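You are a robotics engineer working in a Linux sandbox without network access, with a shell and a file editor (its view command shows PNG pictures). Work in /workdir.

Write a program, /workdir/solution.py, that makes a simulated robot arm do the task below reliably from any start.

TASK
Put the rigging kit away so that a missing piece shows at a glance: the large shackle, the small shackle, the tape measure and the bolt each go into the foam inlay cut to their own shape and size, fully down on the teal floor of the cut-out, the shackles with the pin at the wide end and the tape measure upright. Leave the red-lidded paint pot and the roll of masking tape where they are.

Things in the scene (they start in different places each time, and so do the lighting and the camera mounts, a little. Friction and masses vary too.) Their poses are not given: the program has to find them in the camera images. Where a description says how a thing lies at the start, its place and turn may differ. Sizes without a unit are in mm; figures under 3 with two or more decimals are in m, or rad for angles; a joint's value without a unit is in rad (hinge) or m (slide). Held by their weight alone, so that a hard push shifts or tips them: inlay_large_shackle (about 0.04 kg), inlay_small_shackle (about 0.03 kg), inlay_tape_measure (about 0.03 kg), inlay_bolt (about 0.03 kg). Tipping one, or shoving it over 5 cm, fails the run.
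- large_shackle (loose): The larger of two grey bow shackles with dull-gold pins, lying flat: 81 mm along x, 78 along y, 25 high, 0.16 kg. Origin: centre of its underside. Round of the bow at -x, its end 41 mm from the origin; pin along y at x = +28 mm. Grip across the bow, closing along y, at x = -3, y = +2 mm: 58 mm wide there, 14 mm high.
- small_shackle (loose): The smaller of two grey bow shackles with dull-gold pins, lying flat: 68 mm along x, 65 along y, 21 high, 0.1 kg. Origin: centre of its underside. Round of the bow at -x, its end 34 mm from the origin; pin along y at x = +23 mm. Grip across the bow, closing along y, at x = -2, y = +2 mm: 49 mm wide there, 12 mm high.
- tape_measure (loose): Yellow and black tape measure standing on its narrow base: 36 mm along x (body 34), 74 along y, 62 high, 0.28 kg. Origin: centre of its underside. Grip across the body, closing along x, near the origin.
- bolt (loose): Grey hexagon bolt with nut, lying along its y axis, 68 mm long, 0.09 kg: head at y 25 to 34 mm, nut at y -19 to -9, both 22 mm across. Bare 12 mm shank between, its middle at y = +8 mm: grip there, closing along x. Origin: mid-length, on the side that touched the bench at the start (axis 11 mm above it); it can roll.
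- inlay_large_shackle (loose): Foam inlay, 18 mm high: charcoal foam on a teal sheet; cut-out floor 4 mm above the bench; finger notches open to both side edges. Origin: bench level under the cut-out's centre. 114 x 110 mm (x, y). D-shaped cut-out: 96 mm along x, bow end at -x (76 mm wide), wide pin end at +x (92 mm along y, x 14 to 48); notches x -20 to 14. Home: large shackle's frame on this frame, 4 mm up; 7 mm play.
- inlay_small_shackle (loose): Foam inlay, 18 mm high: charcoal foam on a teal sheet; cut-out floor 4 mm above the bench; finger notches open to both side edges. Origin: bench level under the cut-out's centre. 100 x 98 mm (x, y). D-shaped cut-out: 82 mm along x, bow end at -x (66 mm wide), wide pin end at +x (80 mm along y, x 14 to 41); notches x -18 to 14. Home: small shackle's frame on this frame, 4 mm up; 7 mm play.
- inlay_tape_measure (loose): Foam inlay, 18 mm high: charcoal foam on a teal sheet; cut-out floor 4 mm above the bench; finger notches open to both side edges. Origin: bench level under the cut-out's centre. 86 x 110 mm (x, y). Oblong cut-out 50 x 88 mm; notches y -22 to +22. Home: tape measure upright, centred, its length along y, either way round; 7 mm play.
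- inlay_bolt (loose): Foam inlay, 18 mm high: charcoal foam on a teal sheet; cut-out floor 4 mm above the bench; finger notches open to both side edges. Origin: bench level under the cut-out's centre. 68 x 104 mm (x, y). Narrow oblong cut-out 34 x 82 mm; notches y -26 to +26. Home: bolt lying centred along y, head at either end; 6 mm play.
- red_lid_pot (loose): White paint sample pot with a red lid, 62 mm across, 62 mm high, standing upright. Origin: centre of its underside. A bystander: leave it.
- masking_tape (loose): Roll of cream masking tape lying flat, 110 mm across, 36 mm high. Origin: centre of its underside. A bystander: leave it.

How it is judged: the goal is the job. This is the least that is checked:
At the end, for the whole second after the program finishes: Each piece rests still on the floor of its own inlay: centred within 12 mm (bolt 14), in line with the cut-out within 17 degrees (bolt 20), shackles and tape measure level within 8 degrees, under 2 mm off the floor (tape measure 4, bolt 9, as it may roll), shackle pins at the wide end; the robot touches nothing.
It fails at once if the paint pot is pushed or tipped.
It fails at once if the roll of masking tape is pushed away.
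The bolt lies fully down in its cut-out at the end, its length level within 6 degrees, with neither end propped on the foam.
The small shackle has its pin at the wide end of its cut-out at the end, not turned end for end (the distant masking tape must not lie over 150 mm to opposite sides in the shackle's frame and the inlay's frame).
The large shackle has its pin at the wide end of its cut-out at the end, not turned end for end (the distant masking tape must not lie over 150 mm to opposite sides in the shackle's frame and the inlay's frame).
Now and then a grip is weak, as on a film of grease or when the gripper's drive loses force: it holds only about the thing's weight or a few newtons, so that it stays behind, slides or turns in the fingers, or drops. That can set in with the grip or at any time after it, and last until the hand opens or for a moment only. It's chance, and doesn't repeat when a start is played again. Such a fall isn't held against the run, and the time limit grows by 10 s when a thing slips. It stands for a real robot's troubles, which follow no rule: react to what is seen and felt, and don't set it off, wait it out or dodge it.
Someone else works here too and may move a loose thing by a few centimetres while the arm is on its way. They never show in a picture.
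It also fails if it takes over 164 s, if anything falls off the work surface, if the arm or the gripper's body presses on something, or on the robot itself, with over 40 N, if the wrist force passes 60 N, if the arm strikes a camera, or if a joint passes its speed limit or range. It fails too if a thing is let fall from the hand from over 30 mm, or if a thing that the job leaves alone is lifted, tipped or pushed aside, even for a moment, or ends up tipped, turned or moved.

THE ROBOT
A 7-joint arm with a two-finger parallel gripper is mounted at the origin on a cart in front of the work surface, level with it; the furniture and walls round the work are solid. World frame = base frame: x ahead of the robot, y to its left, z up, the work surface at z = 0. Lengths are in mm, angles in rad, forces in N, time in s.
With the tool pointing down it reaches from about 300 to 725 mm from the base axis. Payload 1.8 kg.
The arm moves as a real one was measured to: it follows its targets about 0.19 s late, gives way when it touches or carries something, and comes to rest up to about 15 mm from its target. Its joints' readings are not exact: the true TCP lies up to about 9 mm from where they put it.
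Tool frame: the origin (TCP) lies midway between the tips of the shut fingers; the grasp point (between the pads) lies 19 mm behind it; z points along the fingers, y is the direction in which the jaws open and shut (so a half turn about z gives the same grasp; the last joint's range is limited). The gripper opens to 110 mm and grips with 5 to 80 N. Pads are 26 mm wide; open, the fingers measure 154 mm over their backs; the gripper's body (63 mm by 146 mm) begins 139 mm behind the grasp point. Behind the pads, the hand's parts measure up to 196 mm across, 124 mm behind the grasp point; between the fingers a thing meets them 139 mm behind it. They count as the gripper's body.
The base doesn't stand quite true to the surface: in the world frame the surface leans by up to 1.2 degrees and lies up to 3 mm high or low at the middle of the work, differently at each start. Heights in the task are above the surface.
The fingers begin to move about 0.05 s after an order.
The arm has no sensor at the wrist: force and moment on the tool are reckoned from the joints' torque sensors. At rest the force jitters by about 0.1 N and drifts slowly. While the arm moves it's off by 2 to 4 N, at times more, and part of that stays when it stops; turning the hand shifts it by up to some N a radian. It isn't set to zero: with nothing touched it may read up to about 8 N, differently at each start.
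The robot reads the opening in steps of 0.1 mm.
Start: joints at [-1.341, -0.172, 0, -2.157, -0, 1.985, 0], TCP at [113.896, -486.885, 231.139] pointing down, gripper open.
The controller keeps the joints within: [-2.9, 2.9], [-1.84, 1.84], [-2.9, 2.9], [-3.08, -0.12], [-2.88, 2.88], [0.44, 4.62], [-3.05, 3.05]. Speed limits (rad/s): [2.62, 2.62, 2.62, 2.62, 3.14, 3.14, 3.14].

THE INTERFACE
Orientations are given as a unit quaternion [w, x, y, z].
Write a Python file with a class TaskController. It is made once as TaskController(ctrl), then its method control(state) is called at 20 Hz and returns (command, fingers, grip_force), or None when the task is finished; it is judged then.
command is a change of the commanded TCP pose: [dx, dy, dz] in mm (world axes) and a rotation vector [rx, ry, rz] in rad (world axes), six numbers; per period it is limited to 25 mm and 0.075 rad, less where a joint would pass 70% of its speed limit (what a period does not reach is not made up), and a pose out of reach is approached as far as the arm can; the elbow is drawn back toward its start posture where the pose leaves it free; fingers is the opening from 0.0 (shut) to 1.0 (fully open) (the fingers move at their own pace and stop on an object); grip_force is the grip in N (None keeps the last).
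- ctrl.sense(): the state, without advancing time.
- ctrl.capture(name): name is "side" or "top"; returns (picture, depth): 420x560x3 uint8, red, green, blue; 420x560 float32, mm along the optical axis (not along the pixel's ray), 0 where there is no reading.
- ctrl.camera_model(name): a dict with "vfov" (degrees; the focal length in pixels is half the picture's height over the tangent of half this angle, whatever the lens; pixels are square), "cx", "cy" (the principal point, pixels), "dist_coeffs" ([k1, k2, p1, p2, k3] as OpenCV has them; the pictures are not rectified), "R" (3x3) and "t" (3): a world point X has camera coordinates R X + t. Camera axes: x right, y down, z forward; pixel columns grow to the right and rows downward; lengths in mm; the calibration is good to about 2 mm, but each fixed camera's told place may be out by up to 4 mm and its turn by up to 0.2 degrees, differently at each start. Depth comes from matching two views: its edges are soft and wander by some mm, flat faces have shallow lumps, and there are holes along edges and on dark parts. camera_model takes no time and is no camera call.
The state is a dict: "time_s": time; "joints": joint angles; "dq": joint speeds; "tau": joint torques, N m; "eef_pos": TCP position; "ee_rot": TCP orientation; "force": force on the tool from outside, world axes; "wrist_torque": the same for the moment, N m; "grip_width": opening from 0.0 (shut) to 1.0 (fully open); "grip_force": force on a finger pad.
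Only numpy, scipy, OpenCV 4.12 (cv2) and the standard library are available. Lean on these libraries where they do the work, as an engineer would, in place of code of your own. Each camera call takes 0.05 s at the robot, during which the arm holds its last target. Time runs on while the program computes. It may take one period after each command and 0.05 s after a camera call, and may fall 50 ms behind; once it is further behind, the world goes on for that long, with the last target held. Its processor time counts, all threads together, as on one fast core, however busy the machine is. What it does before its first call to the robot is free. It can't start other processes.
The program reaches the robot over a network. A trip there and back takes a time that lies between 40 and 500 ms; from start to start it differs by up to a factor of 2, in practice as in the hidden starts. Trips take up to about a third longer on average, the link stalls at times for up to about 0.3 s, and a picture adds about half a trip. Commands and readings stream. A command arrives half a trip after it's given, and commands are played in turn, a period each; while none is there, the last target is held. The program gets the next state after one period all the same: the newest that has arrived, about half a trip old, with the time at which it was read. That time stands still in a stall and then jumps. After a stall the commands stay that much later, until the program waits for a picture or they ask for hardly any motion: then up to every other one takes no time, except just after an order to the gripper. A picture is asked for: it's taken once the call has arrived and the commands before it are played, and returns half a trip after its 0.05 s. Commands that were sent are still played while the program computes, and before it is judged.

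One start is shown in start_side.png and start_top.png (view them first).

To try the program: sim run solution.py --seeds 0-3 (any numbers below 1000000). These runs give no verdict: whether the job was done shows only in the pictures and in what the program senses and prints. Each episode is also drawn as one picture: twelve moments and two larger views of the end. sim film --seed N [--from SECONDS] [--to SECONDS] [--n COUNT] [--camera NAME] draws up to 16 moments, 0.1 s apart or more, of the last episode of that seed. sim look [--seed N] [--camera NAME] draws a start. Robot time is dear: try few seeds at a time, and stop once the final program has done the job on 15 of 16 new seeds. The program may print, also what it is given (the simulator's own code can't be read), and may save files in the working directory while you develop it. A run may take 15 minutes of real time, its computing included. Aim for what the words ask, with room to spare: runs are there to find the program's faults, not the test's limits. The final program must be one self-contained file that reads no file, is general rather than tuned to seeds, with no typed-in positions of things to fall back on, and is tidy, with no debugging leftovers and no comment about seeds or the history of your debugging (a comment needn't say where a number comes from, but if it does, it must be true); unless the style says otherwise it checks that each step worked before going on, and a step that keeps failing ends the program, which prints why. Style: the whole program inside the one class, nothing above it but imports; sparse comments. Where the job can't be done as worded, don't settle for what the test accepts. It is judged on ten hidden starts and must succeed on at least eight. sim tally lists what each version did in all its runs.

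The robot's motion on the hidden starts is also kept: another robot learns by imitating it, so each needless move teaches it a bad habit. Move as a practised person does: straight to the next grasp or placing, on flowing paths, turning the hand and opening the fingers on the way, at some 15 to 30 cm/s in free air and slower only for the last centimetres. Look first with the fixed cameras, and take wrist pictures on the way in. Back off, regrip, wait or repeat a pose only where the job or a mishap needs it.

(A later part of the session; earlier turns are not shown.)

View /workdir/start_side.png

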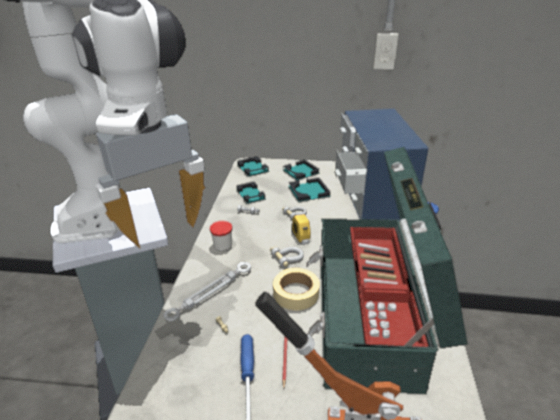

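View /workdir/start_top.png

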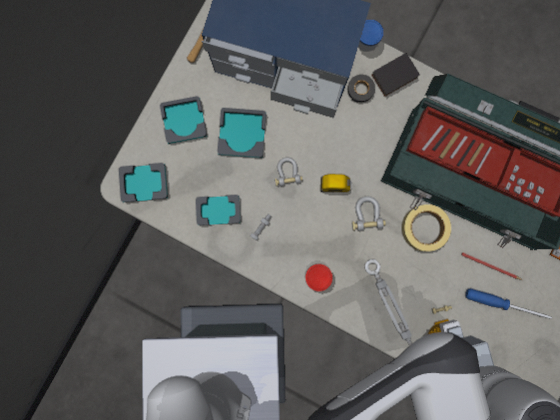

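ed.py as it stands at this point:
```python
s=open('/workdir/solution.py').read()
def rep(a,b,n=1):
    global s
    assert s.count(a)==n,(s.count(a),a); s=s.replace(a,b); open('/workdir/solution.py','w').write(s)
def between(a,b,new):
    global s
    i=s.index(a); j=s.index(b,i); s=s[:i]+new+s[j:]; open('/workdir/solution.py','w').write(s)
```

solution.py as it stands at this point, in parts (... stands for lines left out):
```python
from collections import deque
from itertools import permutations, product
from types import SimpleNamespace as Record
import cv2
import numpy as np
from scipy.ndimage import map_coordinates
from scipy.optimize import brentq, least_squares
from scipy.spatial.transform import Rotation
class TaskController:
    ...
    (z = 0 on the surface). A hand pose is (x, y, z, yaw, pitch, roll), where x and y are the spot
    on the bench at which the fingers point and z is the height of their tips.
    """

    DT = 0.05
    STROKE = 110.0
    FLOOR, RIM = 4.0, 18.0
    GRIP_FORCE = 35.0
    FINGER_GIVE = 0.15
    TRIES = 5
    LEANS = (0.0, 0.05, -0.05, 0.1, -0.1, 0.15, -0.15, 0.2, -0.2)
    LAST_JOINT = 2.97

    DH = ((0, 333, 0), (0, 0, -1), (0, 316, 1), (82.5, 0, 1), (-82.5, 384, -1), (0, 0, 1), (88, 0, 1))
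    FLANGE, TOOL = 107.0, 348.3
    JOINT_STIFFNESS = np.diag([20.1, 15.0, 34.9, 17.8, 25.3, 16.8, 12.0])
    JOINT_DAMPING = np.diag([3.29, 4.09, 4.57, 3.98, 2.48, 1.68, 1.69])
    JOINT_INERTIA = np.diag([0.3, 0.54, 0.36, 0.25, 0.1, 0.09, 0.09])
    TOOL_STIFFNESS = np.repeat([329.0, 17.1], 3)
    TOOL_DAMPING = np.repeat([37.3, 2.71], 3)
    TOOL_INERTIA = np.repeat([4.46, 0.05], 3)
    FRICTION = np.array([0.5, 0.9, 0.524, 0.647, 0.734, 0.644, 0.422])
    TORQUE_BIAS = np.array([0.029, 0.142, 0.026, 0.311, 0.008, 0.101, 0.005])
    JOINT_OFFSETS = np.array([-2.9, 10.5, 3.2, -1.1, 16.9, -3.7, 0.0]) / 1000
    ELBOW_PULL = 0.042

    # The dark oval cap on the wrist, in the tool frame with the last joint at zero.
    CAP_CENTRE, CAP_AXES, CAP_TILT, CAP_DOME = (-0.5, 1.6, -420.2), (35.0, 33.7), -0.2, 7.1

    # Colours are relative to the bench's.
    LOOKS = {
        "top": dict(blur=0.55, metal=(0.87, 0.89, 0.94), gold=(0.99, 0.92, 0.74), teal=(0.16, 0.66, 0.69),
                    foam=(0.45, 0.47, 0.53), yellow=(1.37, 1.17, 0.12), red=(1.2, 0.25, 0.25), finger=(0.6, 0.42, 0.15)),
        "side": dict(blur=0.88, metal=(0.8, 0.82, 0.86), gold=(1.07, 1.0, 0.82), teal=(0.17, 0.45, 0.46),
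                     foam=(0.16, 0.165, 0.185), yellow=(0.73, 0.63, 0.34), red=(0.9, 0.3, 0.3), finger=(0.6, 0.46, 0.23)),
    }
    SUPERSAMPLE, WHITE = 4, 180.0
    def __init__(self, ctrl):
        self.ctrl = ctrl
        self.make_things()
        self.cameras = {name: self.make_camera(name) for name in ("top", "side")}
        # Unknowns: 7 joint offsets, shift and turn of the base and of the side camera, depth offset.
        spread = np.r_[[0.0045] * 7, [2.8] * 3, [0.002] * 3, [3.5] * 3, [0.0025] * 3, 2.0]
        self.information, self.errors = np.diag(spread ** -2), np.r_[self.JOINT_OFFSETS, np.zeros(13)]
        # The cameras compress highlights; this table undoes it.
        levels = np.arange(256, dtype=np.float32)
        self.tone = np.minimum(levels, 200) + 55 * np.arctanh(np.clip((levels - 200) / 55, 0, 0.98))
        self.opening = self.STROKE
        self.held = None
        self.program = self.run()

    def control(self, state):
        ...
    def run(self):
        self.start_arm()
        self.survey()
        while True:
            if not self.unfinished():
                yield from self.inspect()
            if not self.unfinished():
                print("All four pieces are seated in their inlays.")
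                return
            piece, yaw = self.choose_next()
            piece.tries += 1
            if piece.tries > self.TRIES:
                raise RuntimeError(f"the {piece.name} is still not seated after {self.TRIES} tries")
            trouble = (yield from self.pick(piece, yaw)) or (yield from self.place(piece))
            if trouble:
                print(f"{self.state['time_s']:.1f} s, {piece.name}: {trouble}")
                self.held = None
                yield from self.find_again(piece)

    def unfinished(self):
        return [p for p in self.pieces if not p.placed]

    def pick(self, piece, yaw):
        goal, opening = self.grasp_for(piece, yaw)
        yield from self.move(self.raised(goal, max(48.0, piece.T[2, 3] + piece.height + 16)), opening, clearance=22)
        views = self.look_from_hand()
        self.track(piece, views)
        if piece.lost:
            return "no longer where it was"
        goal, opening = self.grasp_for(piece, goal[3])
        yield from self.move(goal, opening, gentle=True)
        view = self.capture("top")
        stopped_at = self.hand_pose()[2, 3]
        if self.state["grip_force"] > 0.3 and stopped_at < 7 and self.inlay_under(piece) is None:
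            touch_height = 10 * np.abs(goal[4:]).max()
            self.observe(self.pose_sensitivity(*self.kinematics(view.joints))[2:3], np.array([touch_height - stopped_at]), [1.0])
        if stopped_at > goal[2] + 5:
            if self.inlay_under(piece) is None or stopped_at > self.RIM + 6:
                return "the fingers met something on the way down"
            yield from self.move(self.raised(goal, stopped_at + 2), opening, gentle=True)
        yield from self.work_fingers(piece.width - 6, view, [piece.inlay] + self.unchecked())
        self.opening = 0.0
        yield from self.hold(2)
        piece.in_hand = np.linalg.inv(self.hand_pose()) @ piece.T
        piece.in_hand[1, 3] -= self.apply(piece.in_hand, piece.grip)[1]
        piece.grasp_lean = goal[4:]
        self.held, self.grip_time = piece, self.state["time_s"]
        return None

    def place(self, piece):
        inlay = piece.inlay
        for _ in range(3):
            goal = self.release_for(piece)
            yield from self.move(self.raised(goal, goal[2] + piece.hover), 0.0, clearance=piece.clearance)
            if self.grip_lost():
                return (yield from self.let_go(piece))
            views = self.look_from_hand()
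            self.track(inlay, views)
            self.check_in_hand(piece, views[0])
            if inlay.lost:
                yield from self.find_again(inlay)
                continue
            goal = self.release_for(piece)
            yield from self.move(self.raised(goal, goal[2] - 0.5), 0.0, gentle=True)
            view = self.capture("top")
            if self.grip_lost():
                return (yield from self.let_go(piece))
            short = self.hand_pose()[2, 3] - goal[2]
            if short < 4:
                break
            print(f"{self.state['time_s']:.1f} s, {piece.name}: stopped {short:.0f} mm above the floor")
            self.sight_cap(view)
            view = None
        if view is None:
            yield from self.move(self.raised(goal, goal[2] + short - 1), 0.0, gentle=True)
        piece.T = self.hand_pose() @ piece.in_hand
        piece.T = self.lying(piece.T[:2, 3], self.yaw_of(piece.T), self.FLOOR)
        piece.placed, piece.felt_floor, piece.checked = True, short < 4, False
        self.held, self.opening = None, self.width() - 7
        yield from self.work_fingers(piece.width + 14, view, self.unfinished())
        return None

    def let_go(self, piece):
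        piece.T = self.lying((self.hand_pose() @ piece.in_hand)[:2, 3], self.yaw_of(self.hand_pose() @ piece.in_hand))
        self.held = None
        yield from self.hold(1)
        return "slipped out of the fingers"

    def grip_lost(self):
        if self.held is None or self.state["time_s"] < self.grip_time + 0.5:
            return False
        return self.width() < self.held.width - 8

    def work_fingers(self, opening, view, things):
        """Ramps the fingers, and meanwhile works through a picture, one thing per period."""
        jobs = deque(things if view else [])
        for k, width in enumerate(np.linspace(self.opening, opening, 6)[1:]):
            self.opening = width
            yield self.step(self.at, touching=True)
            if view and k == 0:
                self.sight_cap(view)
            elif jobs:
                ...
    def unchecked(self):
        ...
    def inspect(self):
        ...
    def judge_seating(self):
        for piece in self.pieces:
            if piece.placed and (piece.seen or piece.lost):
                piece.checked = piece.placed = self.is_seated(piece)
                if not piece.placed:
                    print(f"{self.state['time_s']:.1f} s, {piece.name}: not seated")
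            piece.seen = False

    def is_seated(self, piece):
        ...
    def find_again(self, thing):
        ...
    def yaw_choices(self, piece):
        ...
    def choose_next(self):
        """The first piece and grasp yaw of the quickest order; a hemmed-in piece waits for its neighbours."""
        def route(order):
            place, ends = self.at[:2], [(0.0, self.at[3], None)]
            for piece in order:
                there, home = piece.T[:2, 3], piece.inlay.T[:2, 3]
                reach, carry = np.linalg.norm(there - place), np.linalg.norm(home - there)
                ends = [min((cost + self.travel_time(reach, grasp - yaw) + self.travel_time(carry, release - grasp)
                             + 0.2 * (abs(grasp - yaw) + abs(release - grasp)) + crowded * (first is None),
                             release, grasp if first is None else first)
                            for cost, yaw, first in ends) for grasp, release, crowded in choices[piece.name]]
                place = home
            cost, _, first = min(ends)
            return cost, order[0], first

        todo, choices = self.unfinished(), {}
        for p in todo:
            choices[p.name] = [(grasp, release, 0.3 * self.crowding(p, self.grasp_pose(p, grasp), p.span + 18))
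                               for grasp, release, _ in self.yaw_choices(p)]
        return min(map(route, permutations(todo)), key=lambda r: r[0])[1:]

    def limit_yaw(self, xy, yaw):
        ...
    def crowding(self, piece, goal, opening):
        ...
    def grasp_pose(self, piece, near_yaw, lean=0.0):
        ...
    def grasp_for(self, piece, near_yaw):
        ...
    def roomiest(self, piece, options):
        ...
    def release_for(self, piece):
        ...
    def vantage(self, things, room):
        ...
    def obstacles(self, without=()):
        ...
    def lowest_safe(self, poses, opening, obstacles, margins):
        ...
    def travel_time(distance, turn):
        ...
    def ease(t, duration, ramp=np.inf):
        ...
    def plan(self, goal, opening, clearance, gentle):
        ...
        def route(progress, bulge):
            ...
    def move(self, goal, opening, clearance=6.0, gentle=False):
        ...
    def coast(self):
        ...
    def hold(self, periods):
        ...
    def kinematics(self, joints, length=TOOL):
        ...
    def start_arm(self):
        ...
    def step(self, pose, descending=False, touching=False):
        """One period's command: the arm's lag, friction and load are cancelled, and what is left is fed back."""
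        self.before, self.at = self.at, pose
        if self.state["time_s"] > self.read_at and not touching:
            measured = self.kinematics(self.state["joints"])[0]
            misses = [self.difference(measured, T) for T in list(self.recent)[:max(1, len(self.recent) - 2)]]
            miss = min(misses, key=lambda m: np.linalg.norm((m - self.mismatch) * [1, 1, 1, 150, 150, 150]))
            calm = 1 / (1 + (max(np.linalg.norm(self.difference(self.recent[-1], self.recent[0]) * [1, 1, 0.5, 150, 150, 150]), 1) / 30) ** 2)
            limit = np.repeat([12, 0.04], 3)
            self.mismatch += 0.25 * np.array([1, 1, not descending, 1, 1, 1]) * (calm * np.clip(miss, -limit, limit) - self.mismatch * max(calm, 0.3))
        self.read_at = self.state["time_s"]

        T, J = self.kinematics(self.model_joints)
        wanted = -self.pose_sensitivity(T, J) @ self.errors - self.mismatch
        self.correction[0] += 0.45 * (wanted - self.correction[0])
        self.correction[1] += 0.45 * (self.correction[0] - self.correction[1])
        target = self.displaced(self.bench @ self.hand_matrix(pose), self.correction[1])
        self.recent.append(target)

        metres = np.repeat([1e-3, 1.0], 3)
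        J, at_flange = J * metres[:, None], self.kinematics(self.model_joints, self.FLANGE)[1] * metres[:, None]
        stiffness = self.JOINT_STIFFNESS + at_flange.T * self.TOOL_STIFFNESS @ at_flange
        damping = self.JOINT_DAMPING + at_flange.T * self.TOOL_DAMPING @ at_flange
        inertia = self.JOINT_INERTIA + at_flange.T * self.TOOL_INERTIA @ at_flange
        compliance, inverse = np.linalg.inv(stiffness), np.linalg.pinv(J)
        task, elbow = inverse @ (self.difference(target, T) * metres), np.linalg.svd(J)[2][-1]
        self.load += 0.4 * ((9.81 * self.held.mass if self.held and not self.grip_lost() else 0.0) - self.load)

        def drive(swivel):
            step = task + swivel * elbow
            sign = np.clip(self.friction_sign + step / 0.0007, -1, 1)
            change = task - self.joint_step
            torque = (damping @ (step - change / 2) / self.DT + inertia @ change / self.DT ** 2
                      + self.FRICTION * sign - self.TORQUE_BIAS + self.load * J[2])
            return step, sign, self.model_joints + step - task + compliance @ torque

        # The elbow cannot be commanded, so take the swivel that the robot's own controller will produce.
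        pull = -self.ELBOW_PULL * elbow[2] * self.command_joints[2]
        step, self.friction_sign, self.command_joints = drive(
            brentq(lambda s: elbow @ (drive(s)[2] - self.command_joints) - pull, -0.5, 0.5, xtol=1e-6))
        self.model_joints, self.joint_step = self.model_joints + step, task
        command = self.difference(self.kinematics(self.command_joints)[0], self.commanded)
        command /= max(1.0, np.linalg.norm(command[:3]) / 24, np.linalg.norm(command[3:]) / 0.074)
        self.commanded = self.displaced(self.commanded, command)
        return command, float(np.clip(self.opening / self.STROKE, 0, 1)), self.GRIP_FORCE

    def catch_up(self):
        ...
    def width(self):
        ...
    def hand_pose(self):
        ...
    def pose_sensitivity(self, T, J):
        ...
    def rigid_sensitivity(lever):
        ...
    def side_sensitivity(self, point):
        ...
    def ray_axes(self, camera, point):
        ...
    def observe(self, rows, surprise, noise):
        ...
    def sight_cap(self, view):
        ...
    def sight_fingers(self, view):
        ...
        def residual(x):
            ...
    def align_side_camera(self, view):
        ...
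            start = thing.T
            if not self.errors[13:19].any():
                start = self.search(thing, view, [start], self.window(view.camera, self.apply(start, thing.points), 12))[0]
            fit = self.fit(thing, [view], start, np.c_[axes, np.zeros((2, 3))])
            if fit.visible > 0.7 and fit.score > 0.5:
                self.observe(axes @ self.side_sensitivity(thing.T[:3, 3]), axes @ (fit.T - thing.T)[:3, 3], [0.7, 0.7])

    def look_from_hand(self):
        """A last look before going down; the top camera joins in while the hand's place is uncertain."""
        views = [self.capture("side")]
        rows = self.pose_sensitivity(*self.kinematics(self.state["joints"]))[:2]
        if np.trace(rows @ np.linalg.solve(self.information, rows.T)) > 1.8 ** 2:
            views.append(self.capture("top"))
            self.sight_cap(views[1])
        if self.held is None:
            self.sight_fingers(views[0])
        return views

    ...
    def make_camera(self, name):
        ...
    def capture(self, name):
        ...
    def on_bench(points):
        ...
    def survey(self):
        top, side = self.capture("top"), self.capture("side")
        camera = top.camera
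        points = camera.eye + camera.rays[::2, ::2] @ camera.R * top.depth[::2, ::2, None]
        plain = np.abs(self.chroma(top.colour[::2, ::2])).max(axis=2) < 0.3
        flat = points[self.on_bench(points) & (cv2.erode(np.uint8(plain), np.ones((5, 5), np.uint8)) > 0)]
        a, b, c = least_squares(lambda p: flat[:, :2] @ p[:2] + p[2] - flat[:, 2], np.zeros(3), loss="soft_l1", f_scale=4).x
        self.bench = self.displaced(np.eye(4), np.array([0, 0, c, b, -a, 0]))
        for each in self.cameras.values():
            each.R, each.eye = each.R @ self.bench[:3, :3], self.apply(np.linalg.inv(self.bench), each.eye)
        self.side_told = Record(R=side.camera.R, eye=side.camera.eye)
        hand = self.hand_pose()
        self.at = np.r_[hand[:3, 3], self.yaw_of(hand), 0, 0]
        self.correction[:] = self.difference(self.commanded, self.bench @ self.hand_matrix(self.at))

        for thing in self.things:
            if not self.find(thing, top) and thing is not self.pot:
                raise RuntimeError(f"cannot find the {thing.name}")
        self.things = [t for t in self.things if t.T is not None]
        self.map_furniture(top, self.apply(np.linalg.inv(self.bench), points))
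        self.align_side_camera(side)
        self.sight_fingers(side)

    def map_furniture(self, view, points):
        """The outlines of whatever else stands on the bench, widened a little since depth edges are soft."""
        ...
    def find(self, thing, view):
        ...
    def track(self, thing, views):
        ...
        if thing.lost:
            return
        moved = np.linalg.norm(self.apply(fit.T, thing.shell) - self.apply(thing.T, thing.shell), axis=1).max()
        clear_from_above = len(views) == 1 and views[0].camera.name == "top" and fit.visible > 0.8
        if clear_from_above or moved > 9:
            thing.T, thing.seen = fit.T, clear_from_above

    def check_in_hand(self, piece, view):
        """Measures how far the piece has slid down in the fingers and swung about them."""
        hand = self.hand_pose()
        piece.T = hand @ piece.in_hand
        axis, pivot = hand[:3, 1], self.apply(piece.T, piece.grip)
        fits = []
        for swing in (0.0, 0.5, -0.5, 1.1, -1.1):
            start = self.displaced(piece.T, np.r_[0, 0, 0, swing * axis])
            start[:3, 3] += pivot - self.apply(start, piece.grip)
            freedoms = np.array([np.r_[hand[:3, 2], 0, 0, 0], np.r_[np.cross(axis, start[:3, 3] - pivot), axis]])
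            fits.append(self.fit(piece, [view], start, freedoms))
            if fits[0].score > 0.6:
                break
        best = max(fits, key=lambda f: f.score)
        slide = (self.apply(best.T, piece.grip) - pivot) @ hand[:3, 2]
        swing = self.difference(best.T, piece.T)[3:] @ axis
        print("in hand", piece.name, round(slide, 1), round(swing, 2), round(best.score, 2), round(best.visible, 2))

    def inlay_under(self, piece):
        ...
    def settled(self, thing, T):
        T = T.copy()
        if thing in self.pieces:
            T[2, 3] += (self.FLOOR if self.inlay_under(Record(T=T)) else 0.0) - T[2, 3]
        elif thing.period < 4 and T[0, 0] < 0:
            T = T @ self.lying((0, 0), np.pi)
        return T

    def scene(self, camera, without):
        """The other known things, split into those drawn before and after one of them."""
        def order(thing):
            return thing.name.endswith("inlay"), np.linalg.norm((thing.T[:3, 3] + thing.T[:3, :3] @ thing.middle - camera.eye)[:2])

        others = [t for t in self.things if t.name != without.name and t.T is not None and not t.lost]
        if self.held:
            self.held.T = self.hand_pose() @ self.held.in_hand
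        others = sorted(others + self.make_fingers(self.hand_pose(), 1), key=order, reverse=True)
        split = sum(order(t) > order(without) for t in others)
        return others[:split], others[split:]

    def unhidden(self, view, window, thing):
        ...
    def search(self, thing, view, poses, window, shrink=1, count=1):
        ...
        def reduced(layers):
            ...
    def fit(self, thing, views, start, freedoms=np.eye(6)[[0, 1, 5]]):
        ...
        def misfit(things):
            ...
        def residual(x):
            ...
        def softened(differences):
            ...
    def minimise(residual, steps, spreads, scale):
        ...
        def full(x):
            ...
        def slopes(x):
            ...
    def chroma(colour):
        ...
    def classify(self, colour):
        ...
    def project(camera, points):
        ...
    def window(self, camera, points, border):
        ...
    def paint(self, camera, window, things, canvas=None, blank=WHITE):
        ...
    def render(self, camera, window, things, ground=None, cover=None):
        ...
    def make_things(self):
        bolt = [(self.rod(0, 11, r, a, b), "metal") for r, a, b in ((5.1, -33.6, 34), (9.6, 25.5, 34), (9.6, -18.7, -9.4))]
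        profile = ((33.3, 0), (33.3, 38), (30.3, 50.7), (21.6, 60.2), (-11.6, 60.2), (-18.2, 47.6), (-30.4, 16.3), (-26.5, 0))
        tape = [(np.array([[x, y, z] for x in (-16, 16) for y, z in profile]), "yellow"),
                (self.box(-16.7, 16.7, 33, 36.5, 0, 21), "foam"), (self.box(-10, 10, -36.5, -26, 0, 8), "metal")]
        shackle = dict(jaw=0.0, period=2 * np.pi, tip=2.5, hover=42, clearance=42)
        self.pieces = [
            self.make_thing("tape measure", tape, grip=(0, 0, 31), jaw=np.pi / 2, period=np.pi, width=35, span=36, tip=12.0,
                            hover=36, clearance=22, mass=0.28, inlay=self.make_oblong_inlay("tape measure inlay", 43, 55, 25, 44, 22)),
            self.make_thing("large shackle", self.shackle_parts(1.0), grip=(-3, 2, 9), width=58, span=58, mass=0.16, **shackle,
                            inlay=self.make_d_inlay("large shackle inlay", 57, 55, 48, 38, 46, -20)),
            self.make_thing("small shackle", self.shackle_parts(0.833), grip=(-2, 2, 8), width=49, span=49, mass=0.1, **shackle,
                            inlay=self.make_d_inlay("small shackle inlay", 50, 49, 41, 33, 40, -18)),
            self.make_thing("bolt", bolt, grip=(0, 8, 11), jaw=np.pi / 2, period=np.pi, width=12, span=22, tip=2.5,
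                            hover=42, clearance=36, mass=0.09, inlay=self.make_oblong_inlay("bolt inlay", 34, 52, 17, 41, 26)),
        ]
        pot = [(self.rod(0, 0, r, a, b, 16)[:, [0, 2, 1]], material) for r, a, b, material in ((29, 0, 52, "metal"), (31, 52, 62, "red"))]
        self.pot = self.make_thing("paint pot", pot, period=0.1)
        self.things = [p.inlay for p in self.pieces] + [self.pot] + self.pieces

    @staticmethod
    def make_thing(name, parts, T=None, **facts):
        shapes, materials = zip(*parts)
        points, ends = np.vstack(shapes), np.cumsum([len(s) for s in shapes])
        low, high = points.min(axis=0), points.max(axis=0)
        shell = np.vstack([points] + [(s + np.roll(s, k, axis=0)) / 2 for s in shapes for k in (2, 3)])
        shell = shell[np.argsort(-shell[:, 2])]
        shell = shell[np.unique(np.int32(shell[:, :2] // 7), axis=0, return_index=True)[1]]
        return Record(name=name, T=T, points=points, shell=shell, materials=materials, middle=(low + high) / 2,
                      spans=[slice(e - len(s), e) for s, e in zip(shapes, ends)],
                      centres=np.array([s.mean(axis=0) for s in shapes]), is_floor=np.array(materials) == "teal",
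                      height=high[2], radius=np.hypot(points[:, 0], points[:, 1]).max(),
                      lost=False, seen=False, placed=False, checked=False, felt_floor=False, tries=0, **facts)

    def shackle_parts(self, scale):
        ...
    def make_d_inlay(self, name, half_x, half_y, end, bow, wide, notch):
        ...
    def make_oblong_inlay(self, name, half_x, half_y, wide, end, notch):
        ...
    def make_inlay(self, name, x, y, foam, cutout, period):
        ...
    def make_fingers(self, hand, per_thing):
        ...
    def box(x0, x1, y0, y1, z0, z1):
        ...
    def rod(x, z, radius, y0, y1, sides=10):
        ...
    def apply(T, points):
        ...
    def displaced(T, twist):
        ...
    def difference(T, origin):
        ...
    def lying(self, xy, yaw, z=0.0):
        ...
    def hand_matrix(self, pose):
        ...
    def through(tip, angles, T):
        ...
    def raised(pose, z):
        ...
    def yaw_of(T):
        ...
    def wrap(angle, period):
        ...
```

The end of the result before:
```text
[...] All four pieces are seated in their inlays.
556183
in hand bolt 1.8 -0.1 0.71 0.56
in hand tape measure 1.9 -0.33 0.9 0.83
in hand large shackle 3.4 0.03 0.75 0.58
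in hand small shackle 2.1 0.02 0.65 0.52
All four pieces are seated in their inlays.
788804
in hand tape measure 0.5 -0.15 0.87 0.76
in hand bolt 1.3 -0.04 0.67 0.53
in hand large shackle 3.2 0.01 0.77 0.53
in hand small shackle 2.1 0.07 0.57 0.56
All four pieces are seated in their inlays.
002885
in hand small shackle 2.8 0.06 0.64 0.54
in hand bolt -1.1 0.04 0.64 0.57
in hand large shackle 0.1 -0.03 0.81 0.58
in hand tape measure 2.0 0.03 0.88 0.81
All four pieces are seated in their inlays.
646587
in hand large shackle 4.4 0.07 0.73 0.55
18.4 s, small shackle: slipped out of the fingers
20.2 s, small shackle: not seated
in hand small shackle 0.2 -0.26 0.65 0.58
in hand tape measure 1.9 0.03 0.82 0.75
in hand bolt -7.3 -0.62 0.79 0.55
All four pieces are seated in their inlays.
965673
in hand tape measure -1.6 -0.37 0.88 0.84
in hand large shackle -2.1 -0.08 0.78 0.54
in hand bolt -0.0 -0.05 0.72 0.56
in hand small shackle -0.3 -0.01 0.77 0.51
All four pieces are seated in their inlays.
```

```bash
cd /workdir && for k in 888399 350844 219887 556183 788804 002885 646587 965673; do echo == $k; python - <<E
import re,numpy as np
for l in open('data/r_$k.txt'):
    m=re.search(r'd \[(.*?)\]',l)
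    if m and 'fit' in l:
        d=np.array(m.group(1).split(),float)
        sc=float(re.search(r'sc (\S+)',l).group(1)); vis=float(re.search(r'vis (\S+)',l).group(1))
        if np.linalg.norm(d)>8 or sc<.6 and vis>.3: print(l.rstrip())
E
done; grep -rh -i "upset" /tmp/bash_jobs.*/*/stdout | sort | uniq | head -20; cat data/r_646587.txt | head -60
```

```text
== 888399
 11.6     fit large shackle        top      d [ 3.6 -5.1  0. ] [ 0.    0.   -0.09] sc 0.49 vis 1.00
== 350844
 10.3     fit large shackle        top      d [-3.2 -0.4  0. ] [0.   0.   0.05] sc 0.10 vis 1.00
== 219887
== 556183
 17.4     fit tape measure         side     d [ 1.2 10.3 -0.2] [ 0.33 -0.04 -0.  ] sc 0.90 vis 0.83
== 788804
 39.3     fit small shackle        side     d [-0.1  0.  -3. ] [ 0.    0.02 -0.  ] sc 0.50 vis 0.49
 39.3     fit small shackle        side     d [ 3.4 -0.2 -2.3] [-0.03 -0.43  0.  ] sc 0.57 vis 0.56
 39.3     fit small shackle        side     d [ 0.1 -0.  -2.7] [-0.   -0.01  0.  ] sc 0.45 vis 0.47
 39.3     fit small shackle        side     d [-0.   0.1 20.3] [ 0.    0.01 -0.  ] sc 0.37 vis 0.65
 39.3     fit small shackle        side     d [-0.3  0.   1. ] [ 0.01  0.17 -0.  ] sc 0.51 vis 0.38
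== 002885
== 646587
  4.6     fit large shackle        side+top d [ 8.5 12.   0. ] [0.   0.   0.01] sc 0.89 vis 0.85
 46.4     fit bolt                 side     d [0.  6.8 4.7] [ 0.62 -0.   -0.  ] sc 0.79 vis 0.55
== 965673
  8.7     fit tape measure         side     d [ 2.2 11.3  3.7] [ 0.37 -0.07 -0.  ] sc 0.88 vis 0.84
 10.3     fit large shackle        top      d [-2.2 -2.9  0. ] [0.   0.   0.03] sc 0.39 vis 1.00
  0.7 move [ 485.84 -302.32   48.     -3.35    0.      0.  ] open 80 {'clearance': 22}
  4.2   side: hand err [-0.2  2.  -1.2  0.8  2.8 -0.5] w 80.0 gf 0.0 F [-0.9  8.7  2.2]
  4.6   top: hand err [-0.1  2.  -1.2  0.9  2.8 -0.5] w 80.0 gf 0.0 F [-0.7  8.8  2.4]
  4.6     obs [-0.1 -0.4  0.3]
  4.6     obs [-0.2  2.9]
  4.6     fit large shackle        side+top d [ 8.5 12.   0. ] [0.   0.   0.01] sc 0.89 vis 0.85
  4.6 move [ 494.37 -290.26    2.5    -3.34    0.      0.  ] open 80 {'gentle': True}
  6.2   top: hand err [ 0.1 -0.5 -1.6  0.2 -1.5  0.9] w 80.0 gf 0.0 F [0.5 6.9 2.9]
  6.3     obs [-0.6  0.3 -0.8]
  6.3     fit large shackle inlay  top      d [ 0.1 -0.1  0. ] [0. 0. 0.] sc 0.99 vis 0.98
  6.6 move [517.95 -55.99  46.86   0.03   0.     0.  ] open 0 {'clearance': 42}
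 10.3   side: hand err [ 1.   0.3 -1.6  0.6  1.   0.5] w 58.1 gf 35.2 F [ 4.8 -0.5  1.6]
 10.8   top: hand err [ 1.   0.6 -1.7  0.9  1.2  0.4] w 58.1 gf 35.2 F [ 4.9 -0.5  1.7]
 10.8     obs [-1.4 -0.   0.6]
 10.8     fit large shackle inlay  side+top d [0.5 4.2 0. ] [ 0.    0.   -0.01] sc 0.82 vis 0.87
 10.8     fit large shackle        side     d [ 0.6  0.  -4.2] [ 0.   -0.07 -0.  ] sc 0.73 vis 0.55
 10.8 move [517.95 -55.99   4.36   0.03   0.     0.  ] open 0 {'gentle': True}
 12.6   top: hand err [ 0.4 -0.6  0.9 -1.7 -2.7 -0.6] w 58.1 gf 35.2 F [5.9 0.4 3.3]
 12.6     obs [-1.2 -0.3  0.2]
 12.7     fit tape measure         top      d [-0.1  0.1  0. ] [ 0.  0. -0.] sc 0.96 vis 1.00
 12.8     fit small shackle        top      d [-0.1  0.1  0. ] [0. 0. 0.] sc 0.97 vis 1.00
 12.8     fit bolt                 top      d [-0.2  0.1  0. ] [ 0.  0. -0.] sc 0.98 vis 1.00
 12.8 move [ 387.28 -368.38   48.     -0.87    0.      0.  ] open 71 {'clearance': 22}
 15.4   side: hand err [ 1.6  1.  -1.3  1.8  1.4  0.5] w 71.0 gf 0.0 F [ 2.3 -0.4  2.9]
 15.4     obs [0.3 2.3]
 15.4     fit small shackle        side     d [ 0.  -1.4  0. ] [ 0.    0.   -0.01] sc 0.76 vis 0.72
 15.4 move [ 387.28 -368.38    2.5    -0.87    0.      0.  ] open 71 {'gentle': True}
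 17.0   top: hand err [ 1.2 -0.5 -1.3 -0.3 -2.9 -0.1] w 71.0 gf 0.0 F [ 1.6 -0.9  3. ]
 17.1     obs [1.1 1.7 1.7]
 17.1     fit small shackle inlay  top      d [0.  0.1 0. ] [0. 0. 0.] sc 0.98 vis 1.00
 17.2     fit large shackle inlay  top      d [0.  0.1 0. ] [ 0.  0. -0.] sc 0.97 vis 0.78
 17.2     fit large shackle        top      d [ 1.  -0.3  0. ] [ 0.    0.   -0.03] sc 0.96 vis 1.00
 17.2 placed err 0.3
 17.3 SEAT large shackle True off [ 1.4 -0.9] -1.8 deg
 17.4 move [488.77 116.61  47.56   2.97   0.     0.  ] open 0 {'clearance': 42}
 18.4 move [ 498.94 -182.15  100.     -0.13    0.      0.  ] open 0 {'clearance': 25}
 20.2   top: hand err [ 0.9  0.2 -1.1 -0.8  2.3  1.9] w 0.4 gf 0.0 F [ 3.8 -0.   1.9]
 20.2     fit tape measure inlay   top      d [-0. -0.  0.] [ 0.  0. -0.] sc 0.98 vis 1.00
 20.2     fit large shackle inlay  top      d [0. 0. 0.] [0. 0. 0.] sc 0.00 vis 0.00
 20.2     fit small shackle inlay  top      d [0.  0.1 0. ] [0. 0. 0.] sc 0.98 vis 1.00
 20.2     fit bolt inlay           top      d [0.1 0.1 0. ] [0. 0. 0.] sc 0.98 vis 1.00
 20.2     fit paint pot            top      d [-0.  0.  0.] [ 0.  0. -0.] sc 0.99 vis 1.00
 20.2     fit tape measure         top      d [-0.1 -0.2  0. ] [0. 0. 0.] sc 0.93 vis 0.36
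 20.2     fit large shackle        top      d [0. 0. 0.] [0. 0. 0.] sc 0.00 vis 0.00
 20.2     fit bolt                 top      d [0. 0. 0.] [0. 0. 0.] sc 0.00 vis 0.00
 20.2     fit small shackle        top      d [-1.9 -0.5  0. ] [ 0.    0.   -0.11] sc 0.97 vis 1.00
 20.2 SEAT small shackle False off [ -22.1 -459.1] 123.6 deg
 20.2 move [ 391.87 -337.41   48.      1.99    0.      0.  ] open 71 {'clearance': 22}
 23.3   side: hand err [ 0.6  1.2 -2.   1.3  1.1 -0.6] w 71.0 gf 0.0 F [ 4.3 10.   3.3]
 23.3     obs [0.  1.2]
 23.3     fit small shackle        side     d [-0.4 -0.9  0. ] [0.   0.   0.01] sc 0.90 vis 0.88
 23.3 move [ 391.87 -337.41    2.5     1.99    0.      0.  ] open 71 {'gentle': True}
 24.9   top: hand err [ 0.1 -0.5 -1.5 -1.1 -0.5  0.3] w 71.0 gf 0.0 F [5.  8.5 3.1]
 25.0     obs [ 0.1  1.  -0. ]
 25.1     fit small shackle inlay  top      d [0.  0.1 0. ] [ 0.  0. -0.] sc 0.98 vis 1.00
 25.3 move [489.16 116.67  46.95  -0.17   0.     0.  ] open 0 {'clearance': 42}
 28.5   side: hand err [ 0.5 -0.1 -2.   0.9  3.2 -0.2] w 45.1 gf 34.9 F [ 4.5 -1.2  2.1]
 28.5     fit small shackle inlay  side     d [-1.6  1.2  0. ] [ 0.    0.   -0.03] sc 0.85 vis 0.92
 28.5     fit small shackle        side     d [-2.1  0.4 -0.4] [0.04 0.26 0.  ] sc 0.65 vis 0.58
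 28.5 move [489.16 116.67   4.45  -0.17   0.     0.  ] open 0 {'gentle': True}
```

```bash
cd /workdir && cat > e1.py <<'E'
from ed import *
between("    JOINT_STIFFNESS =","    JOINT_OFFSETS =",'''    JOINT_STIFFNESS = np.diag([21.1, 15.4, 41.8, 17.0, 23.9, 17.9, 11.2])
    JOINT_DAMPING = np.diag([3.71, 3.74, 4.83, 3.69, 2.1, 1.58, 1.57])
    JOINT_INERTIA = np.diag([0.28, 0.5, 0.32, 0.19, 0.1, 0.08, 0.07])
    TOOL_STIFFNESS = np.repeat([333.0, 15.4], 3)
    TOOL_DAMPING = np.repeat([35.8, 2.39], 3)
    TOOL_INERTIA = np.repeat([4.33, 0.04], 3)
    FRICTION = np.array([0.612, 1.088, 0.736, 0.806, 0.702, 0.656, 0.41])
    TORQUE_BIAS = np.array([0.079, 0.203, 0.058, 0.234, 0.024, 0.084, -0.006])
''')
rep("    GRIP_FORCE = 35.0\n","    FIRM_GRIP, LIGHT_GRIP = 35.0, 8.0\n")
rep("        self.opening = self.STROKE\n        self.held = None\n","        self.opening, self.grip_force, self.held = self.STROKE, self.FIRM_GRIP, None\n")
rep("0, 1)), self.GRIP_FORCE","0, 1)), self.grip_force")
between("    def pick(","    def let_go(",'''    def pick(self, piece, yaw):
        self.grip_force = self.FIRM_GRIP
        goal, opening = self.grasp_for(piece, yaw)
        yield from self.move(self.raised(goal, max(48.0, piece.T[2, 3] + piece.height + 16)), opening, clearance=22)
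        self.track(piece, self.look_from_hand(piece))
        if piece.lost:
            return "no longer where it was"
        goal, opening = self.grasp_for(piece, goal[3])
        yield from self.move(goal, opening, gentle=True)
        view = self.capture("top")
        stopped_at, on_inlay = self.hand_pose()[2, 3], self.inlay_under(piece.T)
        if stopped_at > goal[2] + 7:
            if not on_inlay or stopped_at > self.RIM + 6:
                return "the fingers met something on the way down"
            yield from self.move(self.raised(goal, stopped_at + 2), opening, gentle=True)
        elif self.state["grip_force"] > 0.3 and goal[2] < 5 and not on_inlay:
            # The fingertips rest on the bench, which tells their true height.
            rows = self.pose_sensitivity(*self.kinematics(view.joints))[2:3]
            self.observe(rows, np.array([10 * np.abs(goal[4:]).max() - stopped_at]), [1.0])
        yield from self.work_fingers(piece.width - 6, view, [piece.inlay] + self.unchecked())
        self.opening = 0.0
        yield from self.hold(2)
        piece.in_hand = np.linalg.inv(self.hand_pose()) @ piece.T
        piece.in_hand[1, 3] -= self.apply(piece.in_hand, piece.grip)[1]
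        piece.grasp_lean = goal[4:]
        self.held, self.grip_time = piece, self.state["time_s"]
        return None

    def place(self, piece):
        short = 0.0
        for last_try in (False, True):
            goal = self.release_for(piece)
            yield from self.move(self.raised(goal, goal[2] + piece.hover + short / 3), 0.0, clearance=piece.clearance)
            if self.grip_lost():
                return self.dropped(piece)
            self.track(piece.inlay, self.look_from_hand(piece.inlay))
            if piece.inlay.lost:
                yield from self.find_again(piece.inlay)
                return (yield from self.place(piece))
            goal = self.release_for(piece)
            if piece.pin_arm and short > self.RIM - self.FLOOR + 3:
                yield from self.lay_down(piece, goal, short)
            else:
                yield from self.move(goal, 0.0, gentle=True)
            view = self.capture("top")
            if self.grip_lost():
                return self.dropped(piece)
            short = self.hand_pose()[2, 3] - goal[2]
            if short < 8 or last_try:
                break
            self.report(piece, f"stopped {short:.0f} mm above the floor")
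            self.sight_cap(view)
        if short >= 8:
            yield from self.move(self.raised(goal, goal[2] + short - 1), 0.0, gentle=True)
        self.leave(piece, self.FLOOR)
        piece.placed, piece.felt_floor, piece.checked = True, short < 8, False
        self.opening = self.width() - 7
        yield from self.work_fingers(piece.width + 14, view, self.unfinished())
        return None

    def lay_down(self, piece, goal, hang):
        """A shackle that has swung pin-down is stood on its pin and tipped flat."""
        swing = np.arcsin(min(1.0, hang / piece.pin_arm))
        arc = [goal + piece.pin_arm * np.r_[(1 - np.cos(angle)) * piece.inlay.T[:2, 0], np.sin(angle), 0, 0, 0]
               for angle in swing * (1 - self.ease(np.arange(1, 35), 32))]
        yield from self.move(arc[0], 0.0, gentle=True)
        self.grip_force = self.LIGHT_GRIP
        for pose in arc:
            yield self.step(pose, descending=True)

    def leave(self, piece, z):
        T = self.hand_pose() @ piece.in_hand
        piece.T, self.held = self.lying(T[:2, 3], self.yaw_of(T), z), None

''')
between("    def let_go(","    def grip_lost(",'''    def dropped(self, piece):
        self.leave(piece, 0.0)
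        return "slipped out of the fingers"

    def report(self, piece, trouble):
        print(f"{self.state['time_s']:.1f} s, {piece.name}: {trouble}")

''')
rep('''                print(f"{self.state['time_s']:.1f} s, {piece.name}: {trouble}")
                self.held = None
''','''                self.report(piece, trouble)
''')
rep('''                if not piece.placed:
                    print(f"{self.state['time_s']:.1f} s, {piece.name}: not seated")''','''                if not piece.placed:
                    self.report(piece, "not seated")''')
between("    def check_in_hand(","    def scene(",'''    def inlay_under(self, T):
        for inlay in (p.inlay for p in self.pieces if p.inlay.T is not None):
            local = self.apply(np.linalg.inv(inlay.T), T[:3, 3])[:2]
            if (np.abs(local) < inlay.points[:, :2].max(axis=0)).all():
                return inlay
        return None

    def settled(self, thing, T):
        if thing in self.pieces:
            return self.lying(T[:2, 3], self.yaw_of(T), self.FLOOR if self.inlay_under(T) else 0.0)
        return T @ self.lying((0, 0), np.pi) if thing.period < 4 and T[0, 0] < 0 else T

''')
between("    def look_from_hand(","        if self.held is None:\n            self.sight_fingers",'''    def look_from_hand(self, thing):
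        """A last look before going down; the top camera joins in if the side view or the hand's place is poor."""
        views = [self.capture("side")]
        rows = self.pose_sensitivity(*self.kinematics(self.state["joints"]))[:2]
        if thing.screened or np.trace(rows @ np.linalg.solve(self.information, rows.T)) > 1.8 ** 2:
            views.append(self.capture("top"))
            self.sight_cap(views[1])
''')
rep("        self.sight_fingers(side)\n","""        self.sight_fingers(side)
        for piece in self.pieces:
            piece.screened = self.fit(piece, [side], piece.T).visible < 0.5
""")
rep("felt_floor=False, tries=0,","felt_floor=False, screened=False, tries=0,")
rep("            return cost, order[0], first","            return cost + 3 * (order[0].screened and len(order) == len(self.pieces)), order[0], first")
rep('''"""The first piece and grasp yaw of the quickest order; a hemmed-in piece waits for its neighbours."""''','''"""The first piece and grasp yaw of the quickest order; a hemmed-in or screened piece waits."""''')
rep("np.array([1, 1, not descending, 1, 1, 1]) *","np.array([1, 1, pose[2] > 35 and not descending, 1, 1, 1]) *")
rep("tip=2.5, hover=42, clearance=42)","tip=0.5, hover=48, clearance=42)")
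rep("width=12, span=22, tip=2.5,","width=12, span=22, tip=0.5,")
rep("span=58, mass=0.16, **shackle","span=58, mass=0.16, pin_arm=31, **shackle")
rep("span=49, mass=0.1, **shackle","span=49, mass=0.1, pin_arm=26, **shackle")
rep("screened=False, tries=0,","screened=False, tries=0,")
rep("def make_thing(name, parts, T=None, **facts):","def make_thing(name, parts, T=None, pin_arm=0, **facts):")
rep("return Record(name=name, T=T, points","return Record(name=name, T=T, pin_arm=pin_arm, points")
E
python e1.py; export OMP_NUM_THREADS=1; python off2.py 2>&1 | cut -c1-230
```

```text
991010 0.98 0.98 0.99 0.98 0.99 0.97 0.97 0.96 0.98 | 0.95/1.0 0.95/1.0 0.00/0.0 0.95/1.0 | crowd [(0, 0.0), (0, 0.0), (0, 0.0), (0, 0.0)] rel [(0, 0.05), (0, 0.0), (0, 0.0), (0, 0.0)]
601287 0.98 0.98 0.99 0.99 0.99 0.95 0.96 0.97 0.97 | 0.84/1.0 0.92/1.0 0.91/0.9 0.92/1.0 | crowd [(0, 0.0), (0, 0.0), (0, -0.2), (0, 0.0)] rel [(0, 0.0), (0, 0.0), (0, 0.2), (0, 0.0)]
763361 0.98 0.99 0.99 0.98 0.99 0.94 0.98 0.97 0.98 | 0.95/1.0 0.93/0.8 0.94/0.7 0.94/1.0 | crowd [(0, 0.0), (0, 0.0), (0, 0.0), (0, 0.0)] rel [(0, 0.0), (0, 0.0), (0, 0.0), (0, 0.0)]
928448 0.98 0.98 0.98 0.99 0.99 0.97 0.96 0.97 0.98 | 0.95/1.0 0.95/1.0 0.94/1.0 0.90/1.0 | crowd [(0, 0.0), (0, 0.0), (0, 0.0), (1, 0.05)] rel [(0, 0.0), (0, 0.0), (0, 0.0), (0, 0.05)]
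072059 0.98 0.98 0.99 0.98 0.99 0.96 0.97 0.97 0.98 | 0.98/1.0 0.96/0.6 0.85/0.9 0.95/1.0 | crowd [(0, 0.0), (0, 0.0), (0, 0.0), (0, 0.0)] rel [(0, 0.0), (0, 0.0), (0, 0.0), (0, 0.0)]
480757 0.99 0.99 0.99 0.98 0.99 0.94 0.97 0.97 0.97 | 0.88/1.0 0.94/0.7 0.89/1.0 0.95/1.0 | crowd [(0, 0.0), (0, 0.0), (0, 0.0), (0, 0.0)] rel [(0, 0.0), (0, 0.0), (0, 0.0), (0, 0.0)]
742077 0.99 0.99 0.98 0.98 0.99 0.96 0.97 0.96 0.97 | 0.96/1.0 0.91/0.8 0.91/1.0 0.90/1.0 | crowd [(0, 0.0), (0, 0.0), (0, 0.0), (0, 0.0)] rel [(0, 0.0), (0, 0.0), (0, 0.0), (0, 0.0)]
871526 0.98 0.99 0.98 0.98 0.99 0.96 0.96 0.97 0.98 | 0.82/1.0 0.91/1.0 0.91/1.0 0.91/0.9 | crowd [(0, 0.0), (0, 0.0), (0, 0.0), (0, 0.0)] rel [(0, 0.0), (0, 0.0), (0, 0.0), (0, 0.0)]
709757 0.98 0.99 0.98 0.98 0.99 0.96 0.97 0.97 0.98 | 0.97/1.0 0.82/1.0 0.84/1.0 0.65/1.0 | crowd [(0, 0.0), (0, 0.0), (0, 0.0), (0, 0.0)] rel [(0, 0.05), (0, 0.0), (0, 0.0), (0, 0.0)]
095578 0.99 0.99 0.99 0.99 0.99 0.96 0.97 0.97 0.98 | 0.85/1.0 0.93/1.0 0.89/1.0 0.88/0.7 | crowd [(0, 0.0), (0, 0.0), (0, 0.0), (0, 0.0)] rel [(0, 0.0), (0, 0.0), (0, 0.0), (0, 0.0)]
142975 0.98 0.99 0.98 0.98 0.99 0.96 0.97 0.95 0.98 | 0.98/1.0 0.93/0.8 0.66/1.0 0.93/0.5 | crowd [(0, 0.0), (0, 0.0), (0, 0.0), (0, 0.0)] rel [(0, 0.0), (0, 0.0), (0, 0.0), (0, 0.05)]
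438012 0.99 0.99 0.99 0.98 0.99 0.97 0.97 0.98 0.98 | 0.97/1.0 0.95/1.0 0.93/0.8 0.92/1.0 | crowd [(0, 0.0), (0, 0.0), (0, 0.0), (0, 0.0)] rel [(0, 0.0), (0, 0.0), (0, 0.0), (0, 0.0)]
281816 0.98 0.99 0.98 0.97 0.99 0.95 0.97 0.97 0.98 | 0.87/1.0 0.87/0.5 0.81/1.0 0.94/1.0 | crowd [(0, 0.0), (0, -0.1), (0, 0.0), (0, 0.0)] rel [(0, 0.0), (0, 0.1), (0, 0.0), (0, 0.0)]
087259 0.98 0.99 0.98 0.97 0.99 0.97 0.96 0.96 0.98 | 0.96/1.0 0.93/1.0 0.95/1.0 0.95/1.0 | crowd [(0, 0.0), (0, 0.0), (0, 0.0), (0, 0.0)] rel [(0, 0.0), (0, 0.0), (0, 0.0), (0, 0.0)]
980886 0.99 0.99 0.99 0.98 0.98 0.97 0.97 0.96 0.98 | 0.83/1.0 0.95/1.0 0.93/1.0 0.92/1.0 | crowd [(0, 0.0), (0, 0.0), (0, 0.0), (0, 0.0)] rel [(0, 0.0), (0, 0.0), (0, 0.0), (0, 0.0)]
741053 0.98 0.98 0.98 0.98 0.98 0.96 0.96 0.97 0.98 | 0.96/1.0 0.91/0.4 0.93/1.0 0.96/1.0 | crowd [(0, 0.0), (0, 0.0), (0, 0.0), (0, 0.0)] rel [(0, 0.0), (0, 0.0), (0, 0.0), (0, 0.0)]
874009 0.98 0.99 0.99 0.98 0.99 0.97 0.96 0.97 0.98 | 0.95/1.0 0.93/1.0 0.00/0.0 0.94/1.0 | crowd [(0, 0.0), (0, 0.0), (0, 0.0), (0, 0.0)] rel [(0, 0.0), (0, 0.0), (0, 0.0), (0, 0.0)]
450719 0.99 0.99 0.99 0.98 0.99 0.95 0.97 0.96 0.97 | 0.96/1.0 0.93/0.8 0.95/1.0 0.96/1.0 | crowd [(0, 0.0), (0, 0.0), (0, 0.0), (0, 0.0)] rel [(0, 0.0), (0, -0.05), (0, 0.0), (0, 0.0)]
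394385 0.98 0.98 0.99 0.98 0.99 0.97 0.97 0.96 0.98 | 0.95/1.0 0.92/1.0 0.94/1.0 0.84/1.0 | crowd [(0, 0.0), (0, 0.0), (0, 0.0), (0, 0.0)] rel [(0, 0.0), (0, 0.0), (0, 0.0), (0, 0.0)]
605911 0.98 0.99 0.98 0.98 0.98 0.97 0.97 0.97 0.97 | 0.94/1.0 0.93/1.0 0.00/0.0 0.91/1.0 | crowd [(0, 0.0), (0, 0.0), (8, -0.2), (0, 0.0)] rel [(0, 0.0), (0, 0.0), (0, -0.2), (0, 0.0)]
863817 0.99 0.99 0.99 0.98 0.99 0.97 0.96 0.92 0.96 | 0.98/1.0 0.95/1.0 0.95/1.0 0.96/1.0 | crowd [(0, 0.0), (0, 0.0), (0, 0.0), (0, 0.0)] rel [(0, 0.0), (0, 0.0), (0, 0.0), (0, 0.0)]
445160 0.98 0.99 0.99 0.98 0.99 0.98 0.96 0.97 0.97 | 0.96/1.0 0.93/1.0 0.89/1.0 0.93/1.0 | crowd [(0, 0.0), (0, 0.0), (1, 0.0), (0, 0.0)] rel [(0, 0.0), (0, 0.0), (0, 0.0), (0, 0.0)]
049840 0.99 0.98 0.98 0.98 0.99 0.96 0.97 0.96 0.98 | 0.93/1.0 0.91/1.0 0.94/0.9 0.94/1.0 | crowd [(0, 0.0), (0, 0.0), (0, 0.0), (0, 0.0)] rel [(0, 0.0), (0, 0.0), (0, 0.0), (0, 0.0)]
183892 0.98 0.99 0.99 0.98 0.99 0.96 0.96 0.94 0.97 | 0.96/1.0 0.94/1.0 0.91/1.0 0.89/0.5 | crowd [(0, 0.0), (0, 0.0), (0, -0.05), (0, 0.1)] rel [(0, 0.0), (0, 0.0), (0, 0.0), (0, 0.1)]
988005 0.97 0.99 0.98 0.98 0.98 0.95 0.97 0.96 0.98 | 0.95/1.0 0.92/0.7 0.93/0.5 0.91/1.0 | crowd [(0, 0.0), (0, 0.0), (0, 0.0), (0, 0.0)] rel [(0, 0.0), (0, 0.0), (0, 0.0), (0, 0.0)]
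992966 0.99 0.99 0.99 0.98 0.98 0.97 0.97 0.97 0.90 | 0.96/1.0 0.94/0.8 0.94/1.0 0.00/0.0 | crowd [(0, 0.0), (0, 0.0), (0, 0.0), (80, 0.0)] rel [(0, 0.0), (0, 0.0), (0, 0.0), (0, 0.0)]
107572 0.98 0.99 0.98 0.98 0.99 0.97 0.97 0.97 0.98 | 0.98/1.0 0.95/1.0 0.93/1.0 0.89/1.0 | crowd [(0, 0.0), (0, 0.0), (0, 0.0), (0, 0.0)] rel [(0, 0.0), (0, 0.0), (0, 0.0), (0, 0.0)]
667688 0.98 0.99 0.98 0.98 0.99 0.95 0.97 0.96 0.97 | 0.88/1.0 0.96/1.0 0.89/1.0 0.00/0.0 | crowd [(0, 0.0), (0, 0.0), (0, 0.0), (0, 0.0)] rel [(0, 0.0), (0, 0.0), (0, 0.0), (0, 0.0)]
090309 0.98 0.99 0.98 0.97 0.99 0.95 0.97 0.97 0.98 | 0.96/1.0 0.94/1.0 0.93/0.3 0.94/1.0 | crowd [(0, 0.0), (0, 0.0), (0, 0.0), (0, 0.0)] rel [(0, 0.0), (0, 0.0), (0, 0.0), (0, 0.1)]
984810 0.98 0.99 0.98 0.98 0.99 0.96 0.97 0.97 0.98 | 0.98/1.0 0.91/1.0 0.96/1.0 0.90/0.9 | crowd [(0, 0.0), (0, 0.0), (0, 0.0), (0, 0.0)] rel [(0, 0.0), (0, 0.0), (0, 0.0), (0, 0.0)]
148932 0.98 0.99 0.98 0.98 0.99 0.95 0.96 0.97 0.98 | 0.86/1.0 0.93/1.0 0.91/0.6 0.96/1.0 | crowd [(0, 0.0), (0, 0.0), (0, 0.0), (0, 0.0)] rel [(0, 0.0), (0, 0.0), (0, 0.0), (0, 0.0)]
903038 0.98 0.99 0.98 0.98 0.99 0.97 0.96 0.97 0.98 | 0.97/1.0 0.94/1.0 0.94/0.9 0.93/1.0 | crowd [(0, 0.0), (0, 0.0), (0, 0.0), (0, 0.0)] rel [(0, 0.0), (0, 0.0), (0, 0.0), (0, 0.0)]
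317320 0.99 0.99 0.98 0.98 0.99 0.97 0.97 0.97 0.98 | 0.95/1.0 0.91/1.0 0.91/0.5 0.93/1.0 | crowd [(0, 0.0), (0, 0.0), (0, 0.0), (0, 0.0)] rel [(0, 0.0), (0, 0.0), (0, 0.0), (0, 0.0)]
711517 0.98 0.99 0.98 0.98 0.99 0.96 0.97 0.97 0.98 | 0.94/1.0 0.94/1.0 0.92/1.0 0.96/1.0 | crowd [(0, 0.0), (0, 0.0), (0, 0.0), (0, 0.0)] rel [(0, 0.0), (0, 0.0), (0, 0.0), (0, 0.0)]
887873 0.99 0.99 0.99 0.98 0.99 0.96 0.97 0.97 0.98 | 0.98/1.0 0.95/1.0 0.93/1.0 0.00/0.0 | crowd [(0, 0.0), (0, 0.0), (0, 0.0), (0, 0.0)] rel [(0, 0.0), (0, 0.0), (0, 0.0), (0, 0.0)]
466496 0.99 0.99 0.99 0.99 0.99 0.97 0.97 0.97 0.97 | 0.98/1.0 0.89/1.0 0.75/0.6 0.00/0.0 | crowd [(0, 0.0), (0, 0.0), (0, -0.1), (0, 0.0)] rel [(0, 0.0), (0, 0.1), (0, 0.05), (0, 0.0)]
804807 0.99 0.99 0.99 0.98 0.99 0.97 0.97 0.97 0.98 | 0.98/1.0 0.95/1.0 0.93/0.7 0.96/0.9 | crowd [(0, 0.0), (0, 0.0), (0, 0.0), (0, 0.0)] rel [(0, 0.0), (0, 0.0), (0, 0.0), (0, 0.0)]
049192 0.98 0.99 0.98 0.99 0.98 0.94 0.97 0.97 0.97 | 0.83/1.0 0.94/1.0 0.00/0.0 0.94/1.0 | crowd [(0, 0.0), (0, 0.0), (80, 0.0), (0, 0.0)] rel [(0, 0.0), (0, 0.0), (0, 0.0), (0, 0.0)]
511415 0.98 0.99 0.98 0.97 0.99 0.97 0.97 0.97 0.97 | 0.95/1.0 0.86/0.8 0.89/1.0 0.88/1.0 | crowd [(0, 0.0), (0, 0.0), (0, 0.0), (0, 0.0)] rel [(0, 0.0), (0, 0.0), (0, 0.0), (0, 0.0)]
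041748 0.98 0.99 0.99 0.98 0.98 0.96 0.97 0.98 0.98 | 0.83/1.0 0.90/1.0 0.00/0.0 0.96/1.0 | crowd [(0, 0.0), (0, 0.0), (0, -0.05), (0, 0.0)] rel [(0, 0.0), (0, 0.0), (0, 0.1), (0, 0.0)]
tape measure inlay [ 419.924 -177.341   -0.21 ] [713.817 177.114   0.201]
large shackle inlay [ 413.116 -114.085   -0.197] [707.591 125.618   0.182]
small shackle inlay [ 423.432 -114.437   -0.208] [714.408 163.548   0.199]
bolt inlay [ 405.793 -153.86    -0.196] [705.277 162.897   0.205]
paint pot [ 220.71  -348.15    -0.113] [ 314.409 -263.069    0.16 ]
tape measure [ 373.551 -330.441   -0.221] [ 537.808 -175.607    0.974]
large shackle [ 362.111 -371.471   -0.821] [ 614.46  -123.804    0.715]
small shackle [ 319.431 -427.511   -0.919] [ 624.199 -139.724    0.617]
bolt [ 365.259 -414.942   -0.513] [ 759.218 -122.527    0.986]
```

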